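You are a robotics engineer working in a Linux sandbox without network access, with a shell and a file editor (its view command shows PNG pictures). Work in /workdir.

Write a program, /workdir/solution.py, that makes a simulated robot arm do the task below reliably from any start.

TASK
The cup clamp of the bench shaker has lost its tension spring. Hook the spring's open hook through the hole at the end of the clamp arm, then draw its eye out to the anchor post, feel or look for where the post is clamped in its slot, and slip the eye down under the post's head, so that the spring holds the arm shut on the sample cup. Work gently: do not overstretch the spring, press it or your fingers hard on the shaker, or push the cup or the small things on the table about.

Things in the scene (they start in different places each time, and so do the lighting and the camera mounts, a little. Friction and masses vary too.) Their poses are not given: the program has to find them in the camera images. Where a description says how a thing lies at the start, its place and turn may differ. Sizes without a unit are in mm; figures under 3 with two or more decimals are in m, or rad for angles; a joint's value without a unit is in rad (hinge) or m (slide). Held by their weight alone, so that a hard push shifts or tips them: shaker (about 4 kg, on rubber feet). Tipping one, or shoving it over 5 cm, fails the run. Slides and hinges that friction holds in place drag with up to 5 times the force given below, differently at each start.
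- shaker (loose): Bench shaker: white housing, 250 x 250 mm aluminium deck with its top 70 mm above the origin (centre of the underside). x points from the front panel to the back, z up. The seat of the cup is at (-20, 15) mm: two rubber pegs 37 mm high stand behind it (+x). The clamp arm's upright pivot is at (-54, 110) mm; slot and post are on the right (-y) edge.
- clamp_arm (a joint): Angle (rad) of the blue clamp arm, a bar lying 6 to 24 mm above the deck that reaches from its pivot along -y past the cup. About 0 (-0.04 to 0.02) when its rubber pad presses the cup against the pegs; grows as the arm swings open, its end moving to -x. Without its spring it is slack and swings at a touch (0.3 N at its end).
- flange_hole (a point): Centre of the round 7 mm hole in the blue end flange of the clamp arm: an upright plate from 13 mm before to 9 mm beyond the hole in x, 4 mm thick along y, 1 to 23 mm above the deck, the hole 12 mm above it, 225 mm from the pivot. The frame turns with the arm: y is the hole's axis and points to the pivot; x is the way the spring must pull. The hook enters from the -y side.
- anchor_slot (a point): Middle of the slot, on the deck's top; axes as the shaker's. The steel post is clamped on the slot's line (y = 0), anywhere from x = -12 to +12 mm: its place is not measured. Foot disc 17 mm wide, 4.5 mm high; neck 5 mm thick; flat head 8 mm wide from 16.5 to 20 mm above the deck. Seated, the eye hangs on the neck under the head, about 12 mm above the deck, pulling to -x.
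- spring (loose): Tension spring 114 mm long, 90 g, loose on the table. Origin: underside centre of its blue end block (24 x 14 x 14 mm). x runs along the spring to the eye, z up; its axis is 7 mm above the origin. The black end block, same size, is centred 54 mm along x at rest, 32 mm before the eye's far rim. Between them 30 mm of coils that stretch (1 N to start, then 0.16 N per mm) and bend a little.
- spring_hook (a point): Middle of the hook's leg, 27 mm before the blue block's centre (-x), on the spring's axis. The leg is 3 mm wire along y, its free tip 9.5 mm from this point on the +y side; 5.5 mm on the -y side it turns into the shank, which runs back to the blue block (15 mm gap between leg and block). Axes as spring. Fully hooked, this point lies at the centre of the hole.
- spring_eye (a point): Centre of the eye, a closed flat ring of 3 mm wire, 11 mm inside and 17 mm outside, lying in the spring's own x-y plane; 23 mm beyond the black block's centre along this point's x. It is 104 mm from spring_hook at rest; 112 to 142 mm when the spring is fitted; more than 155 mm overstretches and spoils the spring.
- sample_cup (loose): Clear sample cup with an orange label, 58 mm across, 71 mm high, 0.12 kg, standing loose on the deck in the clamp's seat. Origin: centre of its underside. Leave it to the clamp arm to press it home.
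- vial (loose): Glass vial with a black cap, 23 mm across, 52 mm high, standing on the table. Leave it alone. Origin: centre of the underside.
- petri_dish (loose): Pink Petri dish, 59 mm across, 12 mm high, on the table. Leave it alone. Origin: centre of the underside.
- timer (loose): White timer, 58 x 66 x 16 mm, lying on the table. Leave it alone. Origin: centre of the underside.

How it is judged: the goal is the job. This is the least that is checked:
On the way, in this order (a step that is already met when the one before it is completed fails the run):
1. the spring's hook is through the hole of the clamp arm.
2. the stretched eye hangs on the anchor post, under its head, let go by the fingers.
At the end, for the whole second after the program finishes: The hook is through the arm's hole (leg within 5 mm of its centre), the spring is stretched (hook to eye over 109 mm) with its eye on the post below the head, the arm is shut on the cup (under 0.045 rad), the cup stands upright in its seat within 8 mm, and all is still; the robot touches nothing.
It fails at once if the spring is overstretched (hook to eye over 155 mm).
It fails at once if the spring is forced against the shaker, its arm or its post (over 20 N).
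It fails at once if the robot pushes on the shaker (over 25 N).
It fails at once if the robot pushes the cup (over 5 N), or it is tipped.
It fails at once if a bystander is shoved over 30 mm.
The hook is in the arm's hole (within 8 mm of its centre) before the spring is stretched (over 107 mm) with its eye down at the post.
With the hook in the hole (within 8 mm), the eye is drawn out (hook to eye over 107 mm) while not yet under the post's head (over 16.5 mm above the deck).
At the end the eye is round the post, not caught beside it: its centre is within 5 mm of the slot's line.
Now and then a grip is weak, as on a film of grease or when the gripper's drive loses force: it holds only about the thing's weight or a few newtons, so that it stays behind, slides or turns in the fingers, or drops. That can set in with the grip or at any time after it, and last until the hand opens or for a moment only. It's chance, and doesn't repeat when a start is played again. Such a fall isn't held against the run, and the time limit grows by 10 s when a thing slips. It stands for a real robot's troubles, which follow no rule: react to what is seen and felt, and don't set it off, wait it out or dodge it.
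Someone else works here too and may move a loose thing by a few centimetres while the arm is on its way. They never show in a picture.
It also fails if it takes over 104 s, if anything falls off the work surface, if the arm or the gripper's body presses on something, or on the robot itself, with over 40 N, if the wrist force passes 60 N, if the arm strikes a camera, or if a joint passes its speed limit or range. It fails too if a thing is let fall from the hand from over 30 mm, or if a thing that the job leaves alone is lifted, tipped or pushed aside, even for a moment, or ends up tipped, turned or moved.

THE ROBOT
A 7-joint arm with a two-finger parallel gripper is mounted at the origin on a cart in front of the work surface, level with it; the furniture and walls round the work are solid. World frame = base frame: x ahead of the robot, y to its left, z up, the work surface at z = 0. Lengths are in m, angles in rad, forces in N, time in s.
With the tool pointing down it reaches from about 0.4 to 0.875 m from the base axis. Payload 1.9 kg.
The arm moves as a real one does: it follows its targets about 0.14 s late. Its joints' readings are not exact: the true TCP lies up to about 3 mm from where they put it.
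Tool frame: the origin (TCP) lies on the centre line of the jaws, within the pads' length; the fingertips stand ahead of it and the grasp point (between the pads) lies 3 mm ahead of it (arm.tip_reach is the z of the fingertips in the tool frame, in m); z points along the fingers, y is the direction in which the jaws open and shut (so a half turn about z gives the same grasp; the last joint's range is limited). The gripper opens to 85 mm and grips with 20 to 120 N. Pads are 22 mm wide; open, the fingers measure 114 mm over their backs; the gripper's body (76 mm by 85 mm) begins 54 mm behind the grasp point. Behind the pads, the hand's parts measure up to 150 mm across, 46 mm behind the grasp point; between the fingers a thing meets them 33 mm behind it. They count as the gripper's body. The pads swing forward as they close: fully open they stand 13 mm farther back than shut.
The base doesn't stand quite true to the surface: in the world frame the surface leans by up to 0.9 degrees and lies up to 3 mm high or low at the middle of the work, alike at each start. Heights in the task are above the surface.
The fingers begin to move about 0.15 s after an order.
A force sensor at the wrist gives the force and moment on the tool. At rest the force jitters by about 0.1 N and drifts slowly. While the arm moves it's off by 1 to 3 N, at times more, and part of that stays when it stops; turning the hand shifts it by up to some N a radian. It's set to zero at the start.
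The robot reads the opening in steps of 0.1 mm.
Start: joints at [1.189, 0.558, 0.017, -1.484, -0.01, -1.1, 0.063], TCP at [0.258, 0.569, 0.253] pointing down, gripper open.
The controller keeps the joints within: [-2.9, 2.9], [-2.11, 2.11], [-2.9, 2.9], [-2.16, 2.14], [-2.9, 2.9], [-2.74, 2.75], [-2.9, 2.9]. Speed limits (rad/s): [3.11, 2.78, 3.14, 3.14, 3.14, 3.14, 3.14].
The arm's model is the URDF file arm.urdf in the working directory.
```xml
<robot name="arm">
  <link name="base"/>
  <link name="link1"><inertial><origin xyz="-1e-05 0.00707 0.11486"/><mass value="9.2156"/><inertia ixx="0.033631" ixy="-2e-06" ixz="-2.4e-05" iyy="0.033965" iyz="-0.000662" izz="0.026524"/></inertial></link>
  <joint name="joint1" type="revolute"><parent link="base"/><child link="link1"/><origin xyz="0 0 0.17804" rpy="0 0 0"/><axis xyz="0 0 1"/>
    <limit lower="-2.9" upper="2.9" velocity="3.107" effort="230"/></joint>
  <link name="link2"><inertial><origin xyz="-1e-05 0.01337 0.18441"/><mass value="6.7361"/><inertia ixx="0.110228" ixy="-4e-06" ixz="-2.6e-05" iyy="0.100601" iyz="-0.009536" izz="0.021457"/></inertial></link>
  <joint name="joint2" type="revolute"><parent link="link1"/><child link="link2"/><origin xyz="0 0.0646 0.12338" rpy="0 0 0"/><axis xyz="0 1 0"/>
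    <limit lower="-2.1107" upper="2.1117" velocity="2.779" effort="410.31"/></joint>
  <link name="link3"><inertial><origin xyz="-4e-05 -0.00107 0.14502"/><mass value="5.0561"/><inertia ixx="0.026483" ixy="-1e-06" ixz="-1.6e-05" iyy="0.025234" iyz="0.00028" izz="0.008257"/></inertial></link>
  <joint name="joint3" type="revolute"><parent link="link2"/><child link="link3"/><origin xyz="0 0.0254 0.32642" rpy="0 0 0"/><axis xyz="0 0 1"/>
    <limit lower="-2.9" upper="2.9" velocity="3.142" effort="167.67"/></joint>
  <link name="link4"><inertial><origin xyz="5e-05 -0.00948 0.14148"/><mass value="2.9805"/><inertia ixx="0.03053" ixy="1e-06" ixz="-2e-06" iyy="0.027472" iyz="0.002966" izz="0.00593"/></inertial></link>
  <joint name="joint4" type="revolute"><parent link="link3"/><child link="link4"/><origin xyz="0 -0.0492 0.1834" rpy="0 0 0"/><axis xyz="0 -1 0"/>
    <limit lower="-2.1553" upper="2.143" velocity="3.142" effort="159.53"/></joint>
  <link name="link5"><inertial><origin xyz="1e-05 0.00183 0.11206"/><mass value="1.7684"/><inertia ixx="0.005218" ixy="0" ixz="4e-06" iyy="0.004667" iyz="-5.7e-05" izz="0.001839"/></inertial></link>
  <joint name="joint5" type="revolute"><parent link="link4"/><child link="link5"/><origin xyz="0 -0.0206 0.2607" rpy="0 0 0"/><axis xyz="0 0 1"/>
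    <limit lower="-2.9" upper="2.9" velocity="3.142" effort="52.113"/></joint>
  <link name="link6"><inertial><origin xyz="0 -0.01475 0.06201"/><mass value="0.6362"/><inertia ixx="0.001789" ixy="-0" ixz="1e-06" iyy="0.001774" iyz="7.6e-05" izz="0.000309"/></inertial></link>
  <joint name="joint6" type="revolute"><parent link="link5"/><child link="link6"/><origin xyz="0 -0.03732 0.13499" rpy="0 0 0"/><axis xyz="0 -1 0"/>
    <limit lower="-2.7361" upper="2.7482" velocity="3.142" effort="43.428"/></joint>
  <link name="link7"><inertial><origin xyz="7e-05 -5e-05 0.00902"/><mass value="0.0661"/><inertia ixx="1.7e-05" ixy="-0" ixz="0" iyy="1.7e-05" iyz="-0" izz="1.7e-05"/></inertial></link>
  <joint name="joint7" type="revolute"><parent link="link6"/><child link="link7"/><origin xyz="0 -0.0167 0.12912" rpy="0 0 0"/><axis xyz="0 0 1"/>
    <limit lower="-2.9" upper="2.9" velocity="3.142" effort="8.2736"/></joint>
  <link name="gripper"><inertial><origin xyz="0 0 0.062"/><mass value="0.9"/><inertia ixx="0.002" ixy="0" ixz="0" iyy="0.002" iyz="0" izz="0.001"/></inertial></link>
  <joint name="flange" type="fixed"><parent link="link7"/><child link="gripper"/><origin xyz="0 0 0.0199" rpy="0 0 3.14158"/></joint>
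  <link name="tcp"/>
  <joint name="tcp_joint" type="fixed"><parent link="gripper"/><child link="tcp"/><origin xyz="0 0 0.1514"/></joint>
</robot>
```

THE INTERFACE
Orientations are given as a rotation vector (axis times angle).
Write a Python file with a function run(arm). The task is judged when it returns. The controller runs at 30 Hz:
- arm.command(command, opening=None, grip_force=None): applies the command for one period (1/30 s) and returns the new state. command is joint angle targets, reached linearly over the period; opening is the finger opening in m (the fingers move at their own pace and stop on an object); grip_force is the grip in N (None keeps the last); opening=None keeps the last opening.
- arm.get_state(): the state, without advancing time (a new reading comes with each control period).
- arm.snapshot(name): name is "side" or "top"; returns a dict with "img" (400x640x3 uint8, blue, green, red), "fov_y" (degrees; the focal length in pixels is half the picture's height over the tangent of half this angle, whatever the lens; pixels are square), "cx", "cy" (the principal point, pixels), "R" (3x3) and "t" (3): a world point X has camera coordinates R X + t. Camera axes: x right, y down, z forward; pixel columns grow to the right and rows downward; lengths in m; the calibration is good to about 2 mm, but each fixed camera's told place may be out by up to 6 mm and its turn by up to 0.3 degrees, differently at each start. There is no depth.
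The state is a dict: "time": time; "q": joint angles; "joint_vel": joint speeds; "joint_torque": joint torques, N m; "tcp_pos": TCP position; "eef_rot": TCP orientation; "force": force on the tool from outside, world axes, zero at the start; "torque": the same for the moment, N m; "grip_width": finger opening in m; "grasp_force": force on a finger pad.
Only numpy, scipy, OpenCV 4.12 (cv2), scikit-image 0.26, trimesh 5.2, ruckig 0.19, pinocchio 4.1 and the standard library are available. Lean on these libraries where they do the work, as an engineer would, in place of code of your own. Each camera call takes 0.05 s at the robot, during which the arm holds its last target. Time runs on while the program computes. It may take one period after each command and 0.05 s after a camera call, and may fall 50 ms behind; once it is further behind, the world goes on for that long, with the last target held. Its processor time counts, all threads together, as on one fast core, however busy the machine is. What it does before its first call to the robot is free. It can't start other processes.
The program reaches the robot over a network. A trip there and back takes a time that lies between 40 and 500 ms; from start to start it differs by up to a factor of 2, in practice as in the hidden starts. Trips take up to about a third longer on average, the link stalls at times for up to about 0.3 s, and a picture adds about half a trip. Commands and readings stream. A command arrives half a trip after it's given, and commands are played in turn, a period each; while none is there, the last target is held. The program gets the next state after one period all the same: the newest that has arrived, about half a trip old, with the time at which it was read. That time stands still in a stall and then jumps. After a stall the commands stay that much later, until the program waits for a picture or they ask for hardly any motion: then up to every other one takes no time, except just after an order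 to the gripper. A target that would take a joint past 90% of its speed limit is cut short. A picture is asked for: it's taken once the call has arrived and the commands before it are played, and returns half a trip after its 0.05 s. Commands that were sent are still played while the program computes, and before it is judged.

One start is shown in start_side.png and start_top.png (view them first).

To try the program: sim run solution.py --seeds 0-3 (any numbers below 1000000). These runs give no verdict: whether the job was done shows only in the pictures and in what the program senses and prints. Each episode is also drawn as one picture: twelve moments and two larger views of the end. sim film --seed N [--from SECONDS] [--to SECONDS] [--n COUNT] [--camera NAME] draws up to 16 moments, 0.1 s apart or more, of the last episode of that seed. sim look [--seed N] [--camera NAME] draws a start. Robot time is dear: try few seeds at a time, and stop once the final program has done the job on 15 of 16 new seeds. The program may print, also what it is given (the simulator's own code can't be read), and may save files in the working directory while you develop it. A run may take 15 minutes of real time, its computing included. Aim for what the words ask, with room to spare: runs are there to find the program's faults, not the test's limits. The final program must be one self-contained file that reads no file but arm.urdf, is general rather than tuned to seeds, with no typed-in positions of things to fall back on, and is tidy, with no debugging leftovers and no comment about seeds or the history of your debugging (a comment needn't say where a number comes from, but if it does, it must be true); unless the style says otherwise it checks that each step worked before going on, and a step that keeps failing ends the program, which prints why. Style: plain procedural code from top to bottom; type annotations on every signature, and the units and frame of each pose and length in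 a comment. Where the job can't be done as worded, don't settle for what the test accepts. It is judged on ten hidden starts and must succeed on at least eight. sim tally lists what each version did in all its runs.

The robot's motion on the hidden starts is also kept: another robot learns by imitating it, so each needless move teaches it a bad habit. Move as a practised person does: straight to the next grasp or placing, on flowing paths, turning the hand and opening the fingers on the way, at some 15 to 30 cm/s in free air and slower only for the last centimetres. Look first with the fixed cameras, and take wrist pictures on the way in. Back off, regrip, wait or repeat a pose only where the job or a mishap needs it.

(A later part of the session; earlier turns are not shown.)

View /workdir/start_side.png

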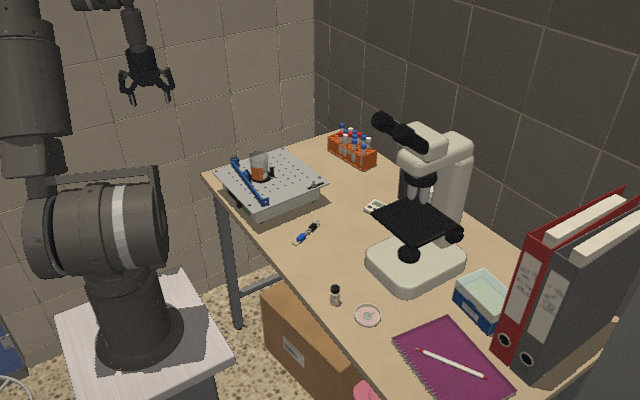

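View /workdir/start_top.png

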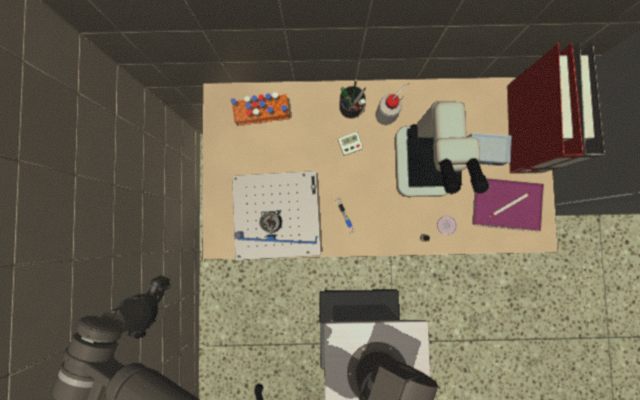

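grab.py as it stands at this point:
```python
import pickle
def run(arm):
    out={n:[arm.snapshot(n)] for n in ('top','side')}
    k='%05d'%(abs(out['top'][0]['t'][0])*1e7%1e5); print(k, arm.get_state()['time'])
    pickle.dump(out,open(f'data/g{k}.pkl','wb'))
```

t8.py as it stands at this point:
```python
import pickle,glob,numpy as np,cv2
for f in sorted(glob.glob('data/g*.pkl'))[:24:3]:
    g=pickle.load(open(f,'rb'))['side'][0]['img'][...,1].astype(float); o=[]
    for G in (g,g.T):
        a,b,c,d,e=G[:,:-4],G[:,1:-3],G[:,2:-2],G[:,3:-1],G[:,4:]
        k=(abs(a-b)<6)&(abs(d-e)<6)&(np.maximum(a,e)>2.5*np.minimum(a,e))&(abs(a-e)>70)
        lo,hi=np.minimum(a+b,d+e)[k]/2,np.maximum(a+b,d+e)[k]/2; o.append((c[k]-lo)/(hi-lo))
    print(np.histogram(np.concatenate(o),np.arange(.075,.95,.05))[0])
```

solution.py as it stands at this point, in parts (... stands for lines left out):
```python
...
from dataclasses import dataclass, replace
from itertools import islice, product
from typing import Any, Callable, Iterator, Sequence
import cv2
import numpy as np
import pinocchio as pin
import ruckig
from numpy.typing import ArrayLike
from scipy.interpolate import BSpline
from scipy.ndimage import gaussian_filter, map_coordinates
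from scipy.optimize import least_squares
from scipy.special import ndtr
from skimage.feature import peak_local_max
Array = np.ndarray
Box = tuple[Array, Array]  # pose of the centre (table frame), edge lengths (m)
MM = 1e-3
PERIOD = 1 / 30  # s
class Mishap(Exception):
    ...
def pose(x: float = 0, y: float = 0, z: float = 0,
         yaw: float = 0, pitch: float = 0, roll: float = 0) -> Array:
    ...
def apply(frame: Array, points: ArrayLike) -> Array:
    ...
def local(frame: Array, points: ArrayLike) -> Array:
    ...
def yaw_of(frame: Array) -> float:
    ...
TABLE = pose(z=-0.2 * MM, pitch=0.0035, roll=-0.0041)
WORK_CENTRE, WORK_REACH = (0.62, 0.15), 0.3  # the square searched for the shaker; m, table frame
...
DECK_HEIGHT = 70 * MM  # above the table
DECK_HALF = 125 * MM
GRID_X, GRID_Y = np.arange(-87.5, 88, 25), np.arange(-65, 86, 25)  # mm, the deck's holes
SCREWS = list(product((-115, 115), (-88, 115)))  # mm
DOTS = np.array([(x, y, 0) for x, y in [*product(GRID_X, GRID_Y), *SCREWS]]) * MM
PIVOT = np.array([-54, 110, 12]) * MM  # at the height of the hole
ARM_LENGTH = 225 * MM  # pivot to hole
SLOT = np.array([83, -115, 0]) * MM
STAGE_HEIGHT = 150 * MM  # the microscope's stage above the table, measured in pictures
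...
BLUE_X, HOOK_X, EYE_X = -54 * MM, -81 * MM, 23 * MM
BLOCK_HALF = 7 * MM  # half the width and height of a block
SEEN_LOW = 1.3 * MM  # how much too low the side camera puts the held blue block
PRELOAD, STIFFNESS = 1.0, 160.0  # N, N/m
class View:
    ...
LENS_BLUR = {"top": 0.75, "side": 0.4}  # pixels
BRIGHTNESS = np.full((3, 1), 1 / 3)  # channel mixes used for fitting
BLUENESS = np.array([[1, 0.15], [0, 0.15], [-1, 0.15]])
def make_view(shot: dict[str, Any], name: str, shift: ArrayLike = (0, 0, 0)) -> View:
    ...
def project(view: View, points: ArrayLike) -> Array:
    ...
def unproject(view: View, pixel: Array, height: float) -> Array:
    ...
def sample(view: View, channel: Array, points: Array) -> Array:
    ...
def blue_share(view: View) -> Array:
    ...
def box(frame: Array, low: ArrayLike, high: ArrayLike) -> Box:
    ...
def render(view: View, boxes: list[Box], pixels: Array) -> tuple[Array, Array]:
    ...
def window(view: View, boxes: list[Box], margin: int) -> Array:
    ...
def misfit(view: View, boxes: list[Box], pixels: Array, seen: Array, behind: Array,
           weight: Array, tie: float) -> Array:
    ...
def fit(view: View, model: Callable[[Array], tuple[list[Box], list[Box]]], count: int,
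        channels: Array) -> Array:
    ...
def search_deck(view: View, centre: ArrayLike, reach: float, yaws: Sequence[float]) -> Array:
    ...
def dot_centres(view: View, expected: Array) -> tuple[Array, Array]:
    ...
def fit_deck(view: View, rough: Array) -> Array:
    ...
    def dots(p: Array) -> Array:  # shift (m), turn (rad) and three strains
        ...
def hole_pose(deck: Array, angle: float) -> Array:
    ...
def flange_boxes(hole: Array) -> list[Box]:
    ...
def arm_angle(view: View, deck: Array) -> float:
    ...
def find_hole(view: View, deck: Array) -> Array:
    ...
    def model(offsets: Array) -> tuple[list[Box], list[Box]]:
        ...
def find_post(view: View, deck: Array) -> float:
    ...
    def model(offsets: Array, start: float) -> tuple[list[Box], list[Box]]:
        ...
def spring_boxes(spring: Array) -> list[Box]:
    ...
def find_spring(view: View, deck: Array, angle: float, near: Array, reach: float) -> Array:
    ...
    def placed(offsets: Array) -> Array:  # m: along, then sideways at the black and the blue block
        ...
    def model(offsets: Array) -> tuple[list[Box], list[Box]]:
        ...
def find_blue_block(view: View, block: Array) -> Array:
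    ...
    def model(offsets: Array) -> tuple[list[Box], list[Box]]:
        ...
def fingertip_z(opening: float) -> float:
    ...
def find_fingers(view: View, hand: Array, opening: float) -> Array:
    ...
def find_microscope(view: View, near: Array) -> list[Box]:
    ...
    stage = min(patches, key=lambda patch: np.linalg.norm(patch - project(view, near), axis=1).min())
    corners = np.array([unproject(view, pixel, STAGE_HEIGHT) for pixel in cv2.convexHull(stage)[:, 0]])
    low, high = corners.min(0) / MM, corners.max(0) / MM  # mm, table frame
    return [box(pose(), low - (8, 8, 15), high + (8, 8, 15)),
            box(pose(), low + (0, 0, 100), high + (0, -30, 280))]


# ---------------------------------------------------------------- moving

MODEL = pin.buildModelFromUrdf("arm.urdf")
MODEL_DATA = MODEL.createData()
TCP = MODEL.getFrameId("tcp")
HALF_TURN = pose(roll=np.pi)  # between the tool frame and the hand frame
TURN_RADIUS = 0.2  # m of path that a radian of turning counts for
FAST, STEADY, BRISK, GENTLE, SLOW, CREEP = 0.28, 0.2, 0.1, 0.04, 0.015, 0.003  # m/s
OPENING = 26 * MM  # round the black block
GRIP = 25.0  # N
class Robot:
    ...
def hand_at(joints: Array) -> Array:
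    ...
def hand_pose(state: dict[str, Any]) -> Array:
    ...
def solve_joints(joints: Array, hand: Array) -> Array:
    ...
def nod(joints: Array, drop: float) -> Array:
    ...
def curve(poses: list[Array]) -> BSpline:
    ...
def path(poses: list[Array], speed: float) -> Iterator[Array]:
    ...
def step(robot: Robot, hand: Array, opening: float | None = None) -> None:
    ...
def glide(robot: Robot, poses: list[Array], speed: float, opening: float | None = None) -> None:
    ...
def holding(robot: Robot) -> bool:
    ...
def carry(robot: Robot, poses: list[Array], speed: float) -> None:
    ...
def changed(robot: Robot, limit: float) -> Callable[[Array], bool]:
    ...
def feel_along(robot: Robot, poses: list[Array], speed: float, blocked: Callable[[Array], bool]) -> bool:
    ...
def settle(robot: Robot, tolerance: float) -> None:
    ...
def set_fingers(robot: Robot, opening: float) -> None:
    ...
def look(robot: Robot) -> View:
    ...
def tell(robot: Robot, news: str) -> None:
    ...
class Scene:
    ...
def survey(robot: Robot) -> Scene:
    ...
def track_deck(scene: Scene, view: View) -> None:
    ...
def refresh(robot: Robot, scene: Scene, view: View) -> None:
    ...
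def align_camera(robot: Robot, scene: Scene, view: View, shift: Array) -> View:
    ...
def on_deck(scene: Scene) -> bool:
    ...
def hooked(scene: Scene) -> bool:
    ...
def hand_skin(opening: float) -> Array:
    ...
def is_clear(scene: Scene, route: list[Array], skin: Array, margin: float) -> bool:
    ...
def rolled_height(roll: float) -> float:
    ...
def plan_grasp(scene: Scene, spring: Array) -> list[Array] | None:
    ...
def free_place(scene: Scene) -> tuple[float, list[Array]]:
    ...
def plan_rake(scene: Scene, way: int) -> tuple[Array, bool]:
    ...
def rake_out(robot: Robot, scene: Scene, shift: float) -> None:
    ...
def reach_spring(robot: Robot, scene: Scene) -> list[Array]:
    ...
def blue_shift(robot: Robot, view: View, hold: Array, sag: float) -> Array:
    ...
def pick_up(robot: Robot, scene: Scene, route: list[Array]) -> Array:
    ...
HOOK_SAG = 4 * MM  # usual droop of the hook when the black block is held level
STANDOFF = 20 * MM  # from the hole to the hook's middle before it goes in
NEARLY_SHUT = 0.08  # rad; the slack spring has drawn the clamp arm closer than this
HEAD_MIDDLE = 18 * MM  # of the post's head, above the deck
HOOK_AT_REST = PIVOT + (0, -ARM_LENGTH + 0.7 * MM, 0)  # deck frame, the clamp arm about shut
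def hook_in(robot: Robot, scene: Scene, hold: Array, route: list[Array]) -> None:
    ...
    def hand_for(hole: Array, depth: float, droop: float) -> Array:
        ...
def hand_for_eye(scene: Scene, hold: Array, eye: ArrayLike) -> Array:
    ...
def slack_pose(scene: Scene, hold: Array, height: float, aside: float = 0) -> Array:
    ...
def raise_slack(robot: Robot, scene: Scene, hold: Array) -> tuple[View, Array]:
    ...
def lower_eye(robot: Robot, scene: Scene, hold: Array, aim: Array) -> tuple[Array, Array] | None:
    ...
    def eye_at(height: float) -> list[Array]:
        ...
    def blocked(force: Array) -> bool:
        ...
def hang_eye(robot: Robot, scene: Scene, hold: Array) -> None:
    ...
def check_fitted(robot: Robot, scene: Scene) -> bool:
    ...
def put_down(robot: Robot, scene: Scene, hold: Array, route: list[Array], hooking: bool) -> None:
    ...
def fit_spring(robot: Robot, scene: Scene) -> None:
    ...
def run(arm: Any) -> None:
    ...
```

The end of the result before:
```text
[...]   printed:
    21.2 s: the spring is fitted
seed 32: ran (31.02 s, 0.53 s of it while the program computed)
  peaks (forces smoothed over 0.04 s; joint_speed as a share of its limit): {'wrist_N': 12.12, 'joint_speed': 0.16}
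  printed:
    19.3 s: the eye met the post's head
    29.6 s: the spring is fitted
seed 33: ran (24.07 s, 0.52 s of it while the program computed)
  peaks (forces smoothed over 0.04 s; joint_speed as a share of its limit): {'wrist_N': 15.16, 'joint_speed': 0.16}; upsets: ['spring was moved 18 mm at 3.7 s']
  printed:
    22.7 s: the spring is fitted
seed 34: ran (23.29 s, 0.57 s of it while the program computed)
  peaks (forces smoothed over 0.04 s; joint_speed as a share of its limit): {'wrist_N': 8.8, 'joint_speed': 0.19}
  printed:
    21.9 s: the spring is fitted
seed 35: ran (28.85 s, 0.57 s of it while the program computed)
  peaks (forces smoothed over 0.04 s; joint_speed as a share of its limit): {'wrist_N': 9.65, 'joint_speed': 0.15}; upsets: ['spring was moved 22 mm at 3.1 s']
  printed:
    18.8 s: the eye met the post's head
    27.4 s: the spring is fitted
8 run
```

```bash
cd /workdir && sim run solution.py --seeds 36-43 | grep -v drawn; python - <<'E'
import cv2,glob,numpy as np,os
O=[]
for s in range(28,44):
    f=max(glob.glob(f'pics/film_*_{s}.png'),key=os.path.getmtime); im=cv2.imread(f)[675:,600:].astype(np.float32)
    b=(im[...,0]-im[...,2])/(im[...,0]+im[...,2]+20); b[:150]=0; b[320:]=0; b[:,:150]=0; b[:,325:]=0
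    ys,xs=np.nonzero(b>.2); k=ys>np.percentile(ys,70); y,x=int(ys[k].mean()),int(xs[k].mean())
    c=cv2.resize((255*(im[y-40:y+16,x-22:x+68]/255)**.8).astype(np.uint8),None,fx=5,fy=5,interpolation=cv2.INTER_CUBIC); cv2.putText(c,str(s),(4,18),0,.6,(0,0,255),2); O.append(c)
cv2.imwrite('b.png',np.vstack([np.hstack(O[i:i+4]) for i in range(0,16,4)]))
E
sim tally
```

View /workdir/b.png

```text
seed 36: ran (31.07 s, 0.76 s of it while the program computed)
  peaks (forces smoothed over 0.04 s; joint_speed as a share of its limit): {'wrist_N': 7.6, 'joint_speed': 0.33}
  printed:
    4.5 s: the spring cannot be grasped as it lies; raking it
    29.7 s: the spring is fitted
seed 37: ran (21.19 s, 0.53 s of it while the program computed)
  peaks (forces smoothed over 0.04 s; joint_speed as a share of its limit): {'wrist_N': 7.81, 'joint_speed': 0.17}
  printed:
    19.8 s: the spring is fitted
seed 38: ran (21.36 s, 0.47 s of it while the program computed)
  peaks (forces smoothed over 0.04 s; joint_speed as a share of its limit): {'wrist_N': 10.32, 'joint_speed': 0.25}; upsets: ['spring was moved 34 mm at 2.5 s']
  printed:
    20.0 s: the spring is fitted
seed 39: ran (37.88 s, 0.63 s of it while the program computed)
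  peaks (forces smoothed over 0.04 s; joint_speed as a share of its limit): {'wrist_N': 10.28, 'joint_speed': 0.39}
  printed:
    4.6 s: the spring cannot be grasped as it lies; raking it
    26.9 s: the eye met the post's head
    36.5 s: the spring is fitted
seed 40: ran (22.88 s, 0.54 s of it while the program computed)
  peaks (forces smoothed over 0.04 s; joint_speed as a share of its limit): {'wrist_N': 15.42, 'joint_speed': 0.18}
  printed:
    21.5 s: the spring is fitted
seed 41: ran (29.16 s, 0.47 s of it while the program computed)
  peaks (forces smoothed over 0.04 s; joint_speed as a share of its limit): {'wrist_N': 10.83, 'joint_speed': 0.37}; upsets: ['spring was moved 15 mm at 3.0 s']
  printed:
    18.4 s: the eye met the post's head
    27.7 s: the spring is fitted
seed 42: ran (22.72 s, 0.39 s of it while the program computed)
  peaks (forces smoothed over 0.04 s; joint_speed as a share of its limit): {'wrist_N': 8.96, 'joint_speed': 0.34}
  printed:
    21.3 s: the spring is fitted
seed 43: ran (22.22 s, 0.54 s of it while the program computed)
  peaks (forces smoothed over 0.04 s; joint_speed as a share of its limit): {'wrist_N': 10.08, 'joint_speed': 0.18}
  printed:
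    20.8 s: the spring is fitted
8 run
versions 1-9: 43 runs
version 10, dev.py: 4 runs, on seeds 2-3,6,10; peak wrist force 21 N, highest fall 1 mm, largest shift of a thing to be left alone 0 mm
version 11, dev.py: 4 runs, on seeds 4,10-11,16; peak wrist force 20 N, highest fall 0 mm, largest shift of a thing to be left alone 0 mm
version 12, dev.py: 4 runs, on seeds 1,5,16,21; peak wrist force 9 N, highest fall 0 mm, largest shift of a thing to be left alone 0 mm
version 13, dev.py: 4 runs, on seeds 7-9,12; peak wrist force 11 N, highest fall 28 mm, largest shift of a thing to be left alone 0 mm
version 14, dev.py: 4 runs, on seeds 7-9,12; peak wrist force 64 N, highest fall 51 mm, largest shift of a thing to be left alone 0 mm
version 15, dev.py: 3 runs, on seeds 8,13,15; peak wrist force 68 N, highest fall 23 mm, largest shift of a thing to be left alone 1 mm
version 16, dev.py: 3 runs, on seeds 7-8,14; peak wrist force 10 N, highest fall 59 mm, largest shift of a thing to be left alone 1 mm
version 17, dev.py: 5 runs, on seeds 7,17-20; peak wrist force 13 N, highest fall 54 mm, largest shift of a thing to be left alone 0 mm
version 18, dev.py: 4 runs, on seeds 3,10,22-23; peak wrist force 10 N, highest fall 0 mm, largest shift of a thing to be left alone 0 mm
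version 19, dev.py: 1 runs, on seeds 11; peak wrist force 8 N, highest fall 0 mm, largest shift of a thing to be left alone 0 mm
version 20, solution.py: 4 runs, on seeds 24-27; peak wrist force 10 N, highest fall 0 mm, largest shift of a thing to be left alone 0 mm
version 21, solution.py as it stands: 16 runs, on seeds 28-43; peak wrist force 15 N, highest fall 0 mm, largest shift of a thing to be left alone 10 mm
```

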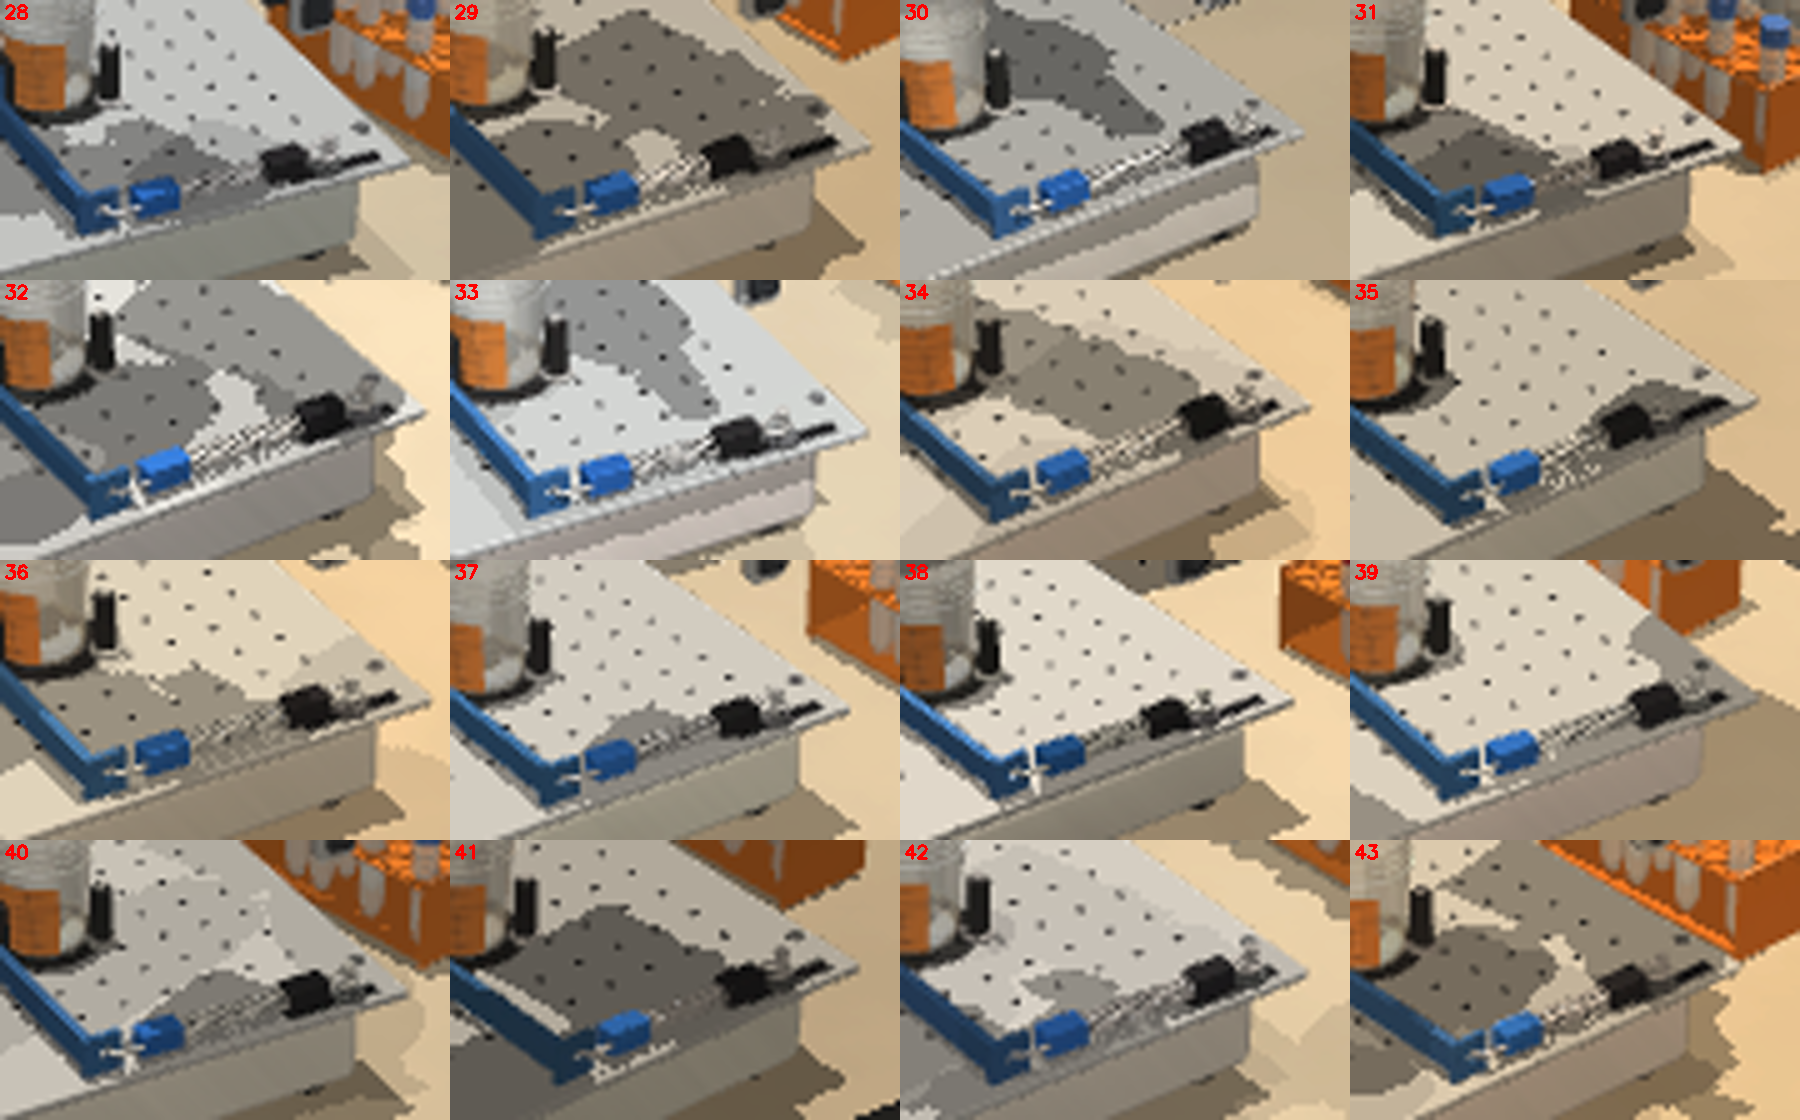

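```bash
cd /workdir && for s in 28 36 39; do sim look --seed $s --camera top; done; python - <<'E'
import cv2,glob,numpy as np,os
O=[]
for s in (28,36,39):
    f=max(glob.glob(f'pics/film_*_{s}.png'),key=os.path.getmtime); im=cv2.imread(f)
    T=[im[225*(k//4)+90:225*(k//4)+180,300*(k%4)+110:300*(k%4)+220] for k in (0,2,3,4,5,11)]
    O.append(np.hstack([cv2.resize(t,None,fx=3,fy=3,interpolation=cv2.INTER_CUBIC) for t in T]))
cv2.imwrite('b.png',np.vstack(O))
E
```

View /workdir/b.png

```text
picture: /workdir/pics/look_15.png
picture: /workdir/pics/look_16.png
picture: /workdir/pics/look_17.png
```

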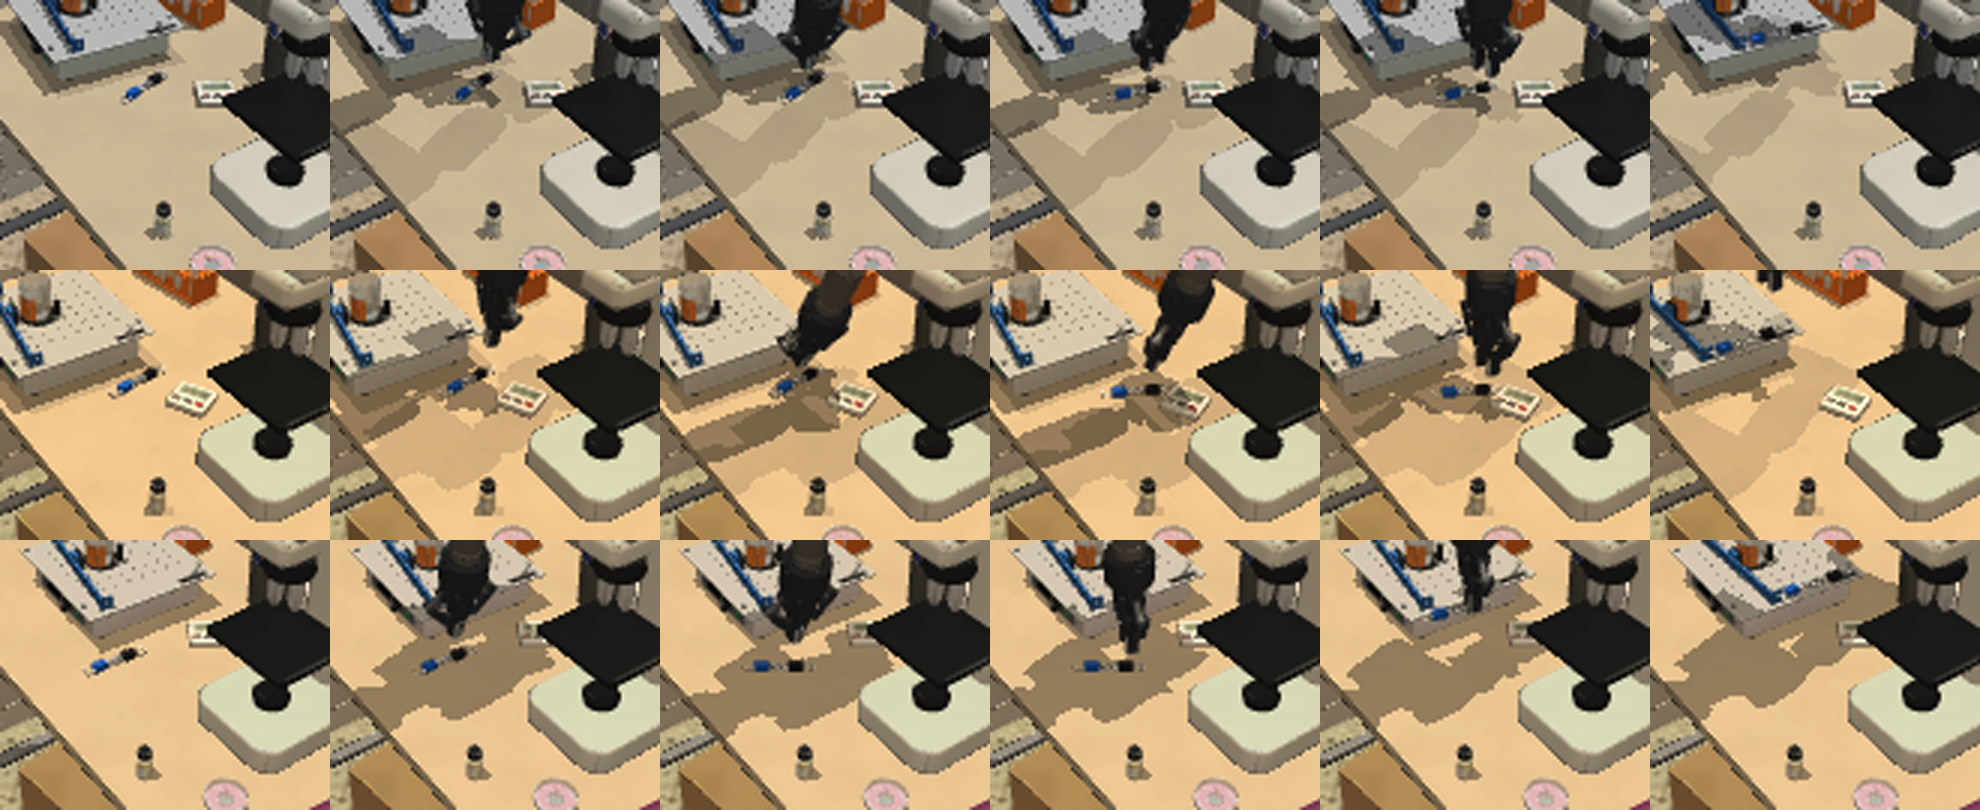

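```bash
cd /workdir && export OMP_NUM_THREADS=1; cp solution.py v21.py; ls data/g* > /tmp/a; sim run grab.py --seeds 28,36 | grep -v drawn | tail -8; ls data/g* | diff - /tmp/a; python - <<'E'
s=open('solution.py').read()
s=s.replace('''

# ---------------------------------------------------------------- moving
''','''

def find_clutter(view: View, deck: Array, spring: Array) -> Array:
    """Points (m, table frame) of other things on the table round the spring, from the top picture.

    They are told from the wooden top by their colour. Poses are in the table frame.
    """
    steps = np.arange(-150, 151, 3) * MM
    points = spring[:3, 3] + np.stack(np.meshgrid(steps, steps, 0), -1)[:, :, 0]
    blue = sample(view, cv2.blur(blue_share(view), (3, 3)), points)
    shaker = np.abs(local(deck, unproject_to(view, points))[..., :2]).max(2) < DECK_HALF + 8 * MM
    own = (np.abs(local(spring, points)[..., :2] - (BLUE_X / 2, 0)) < (66 * MM, 15 * MM)).all(2)
    other = (blue > 0.62 * np.median(blue[~shaker])) & ~shaker & ~own
    return points[cv2.morphologyEx(np.uint8(other), cv2.MORPH_OPEN, np.ones((2, 2))) > 0]


# ---------------------------------------------------------------- moving
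''').replace('''    shaker = np.abs(local(deck, unproject_to(view, points))[..., :2]).max(2) < DECK_HALF + 8 * MM
''','''    lens = view.camera[:3, 3]
    above = points + (lens - points) * (DECK_HEIGHT - BLOCK_HALF) / lens[2]  # the same rays at the deck
    shaker = np.abs(local(deck, above)[..., :2]).max(2) < DECK_HALF + 8 * MM
''')
open('solution.py','w').write(s)
E
cat > t27.py <<'E'
import pickle,glob,dbg
exec(open('solution.py').read())
O=[]
for f in sorted(glob.glob('data/g*.pkl')):
    d=pickle.load(open(f,'rb')); v=make_view(d['top'][0],'top')
    class A: snapshot=lambda n:d[n][0]; get_state=lambda:{}
    sc=survey(Robot(A,{'time':0},None,np.eye(4),np.zeros(3))); c=sc.spring[:3,3]
    x,y=np.meshgrid(np.arange(.15,-.15,-.0012),np.arange(.15,-.15,-.0012),indexing='ij')
    P=np.dstack([x,y,0*x])+c; im=np.dstack([sample(v,v.image[...,k],P) for k in range(3)]).astype(np.uint8).copy(); cv2.putText(im,f[6:-4],(3,15),0,.5,(0,0,255))
    for p in find_clutter(v,sc.deck,sc.spring)-c: im[int((.15-p[0])/.0012)%250,int((.15-p[1])/.0012)%250]=(255,0,0)
    O.append(im)
dbg.tile('b.png',O,7)
E
python t27.py
```

View /workdir/b.png

```text
  peaks (forces smoothed over 0.04 s; joint_speed as a share of its limit): {'wrist_N': 0.09, 'joint_speed': 0.0}
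  printed:
    57893 0.65
seed 36: ran (1.78 s)
  peaks (forces smoothed over 0.04 s; joint_speed as a share of its limit): {'wrist_N': 0.09, 'joint_speed': 0.0}
  printed:
    22907 0.4167
2 run
9d8
< data/g22907.pkl
17d15
< data/g57893.pkl
```

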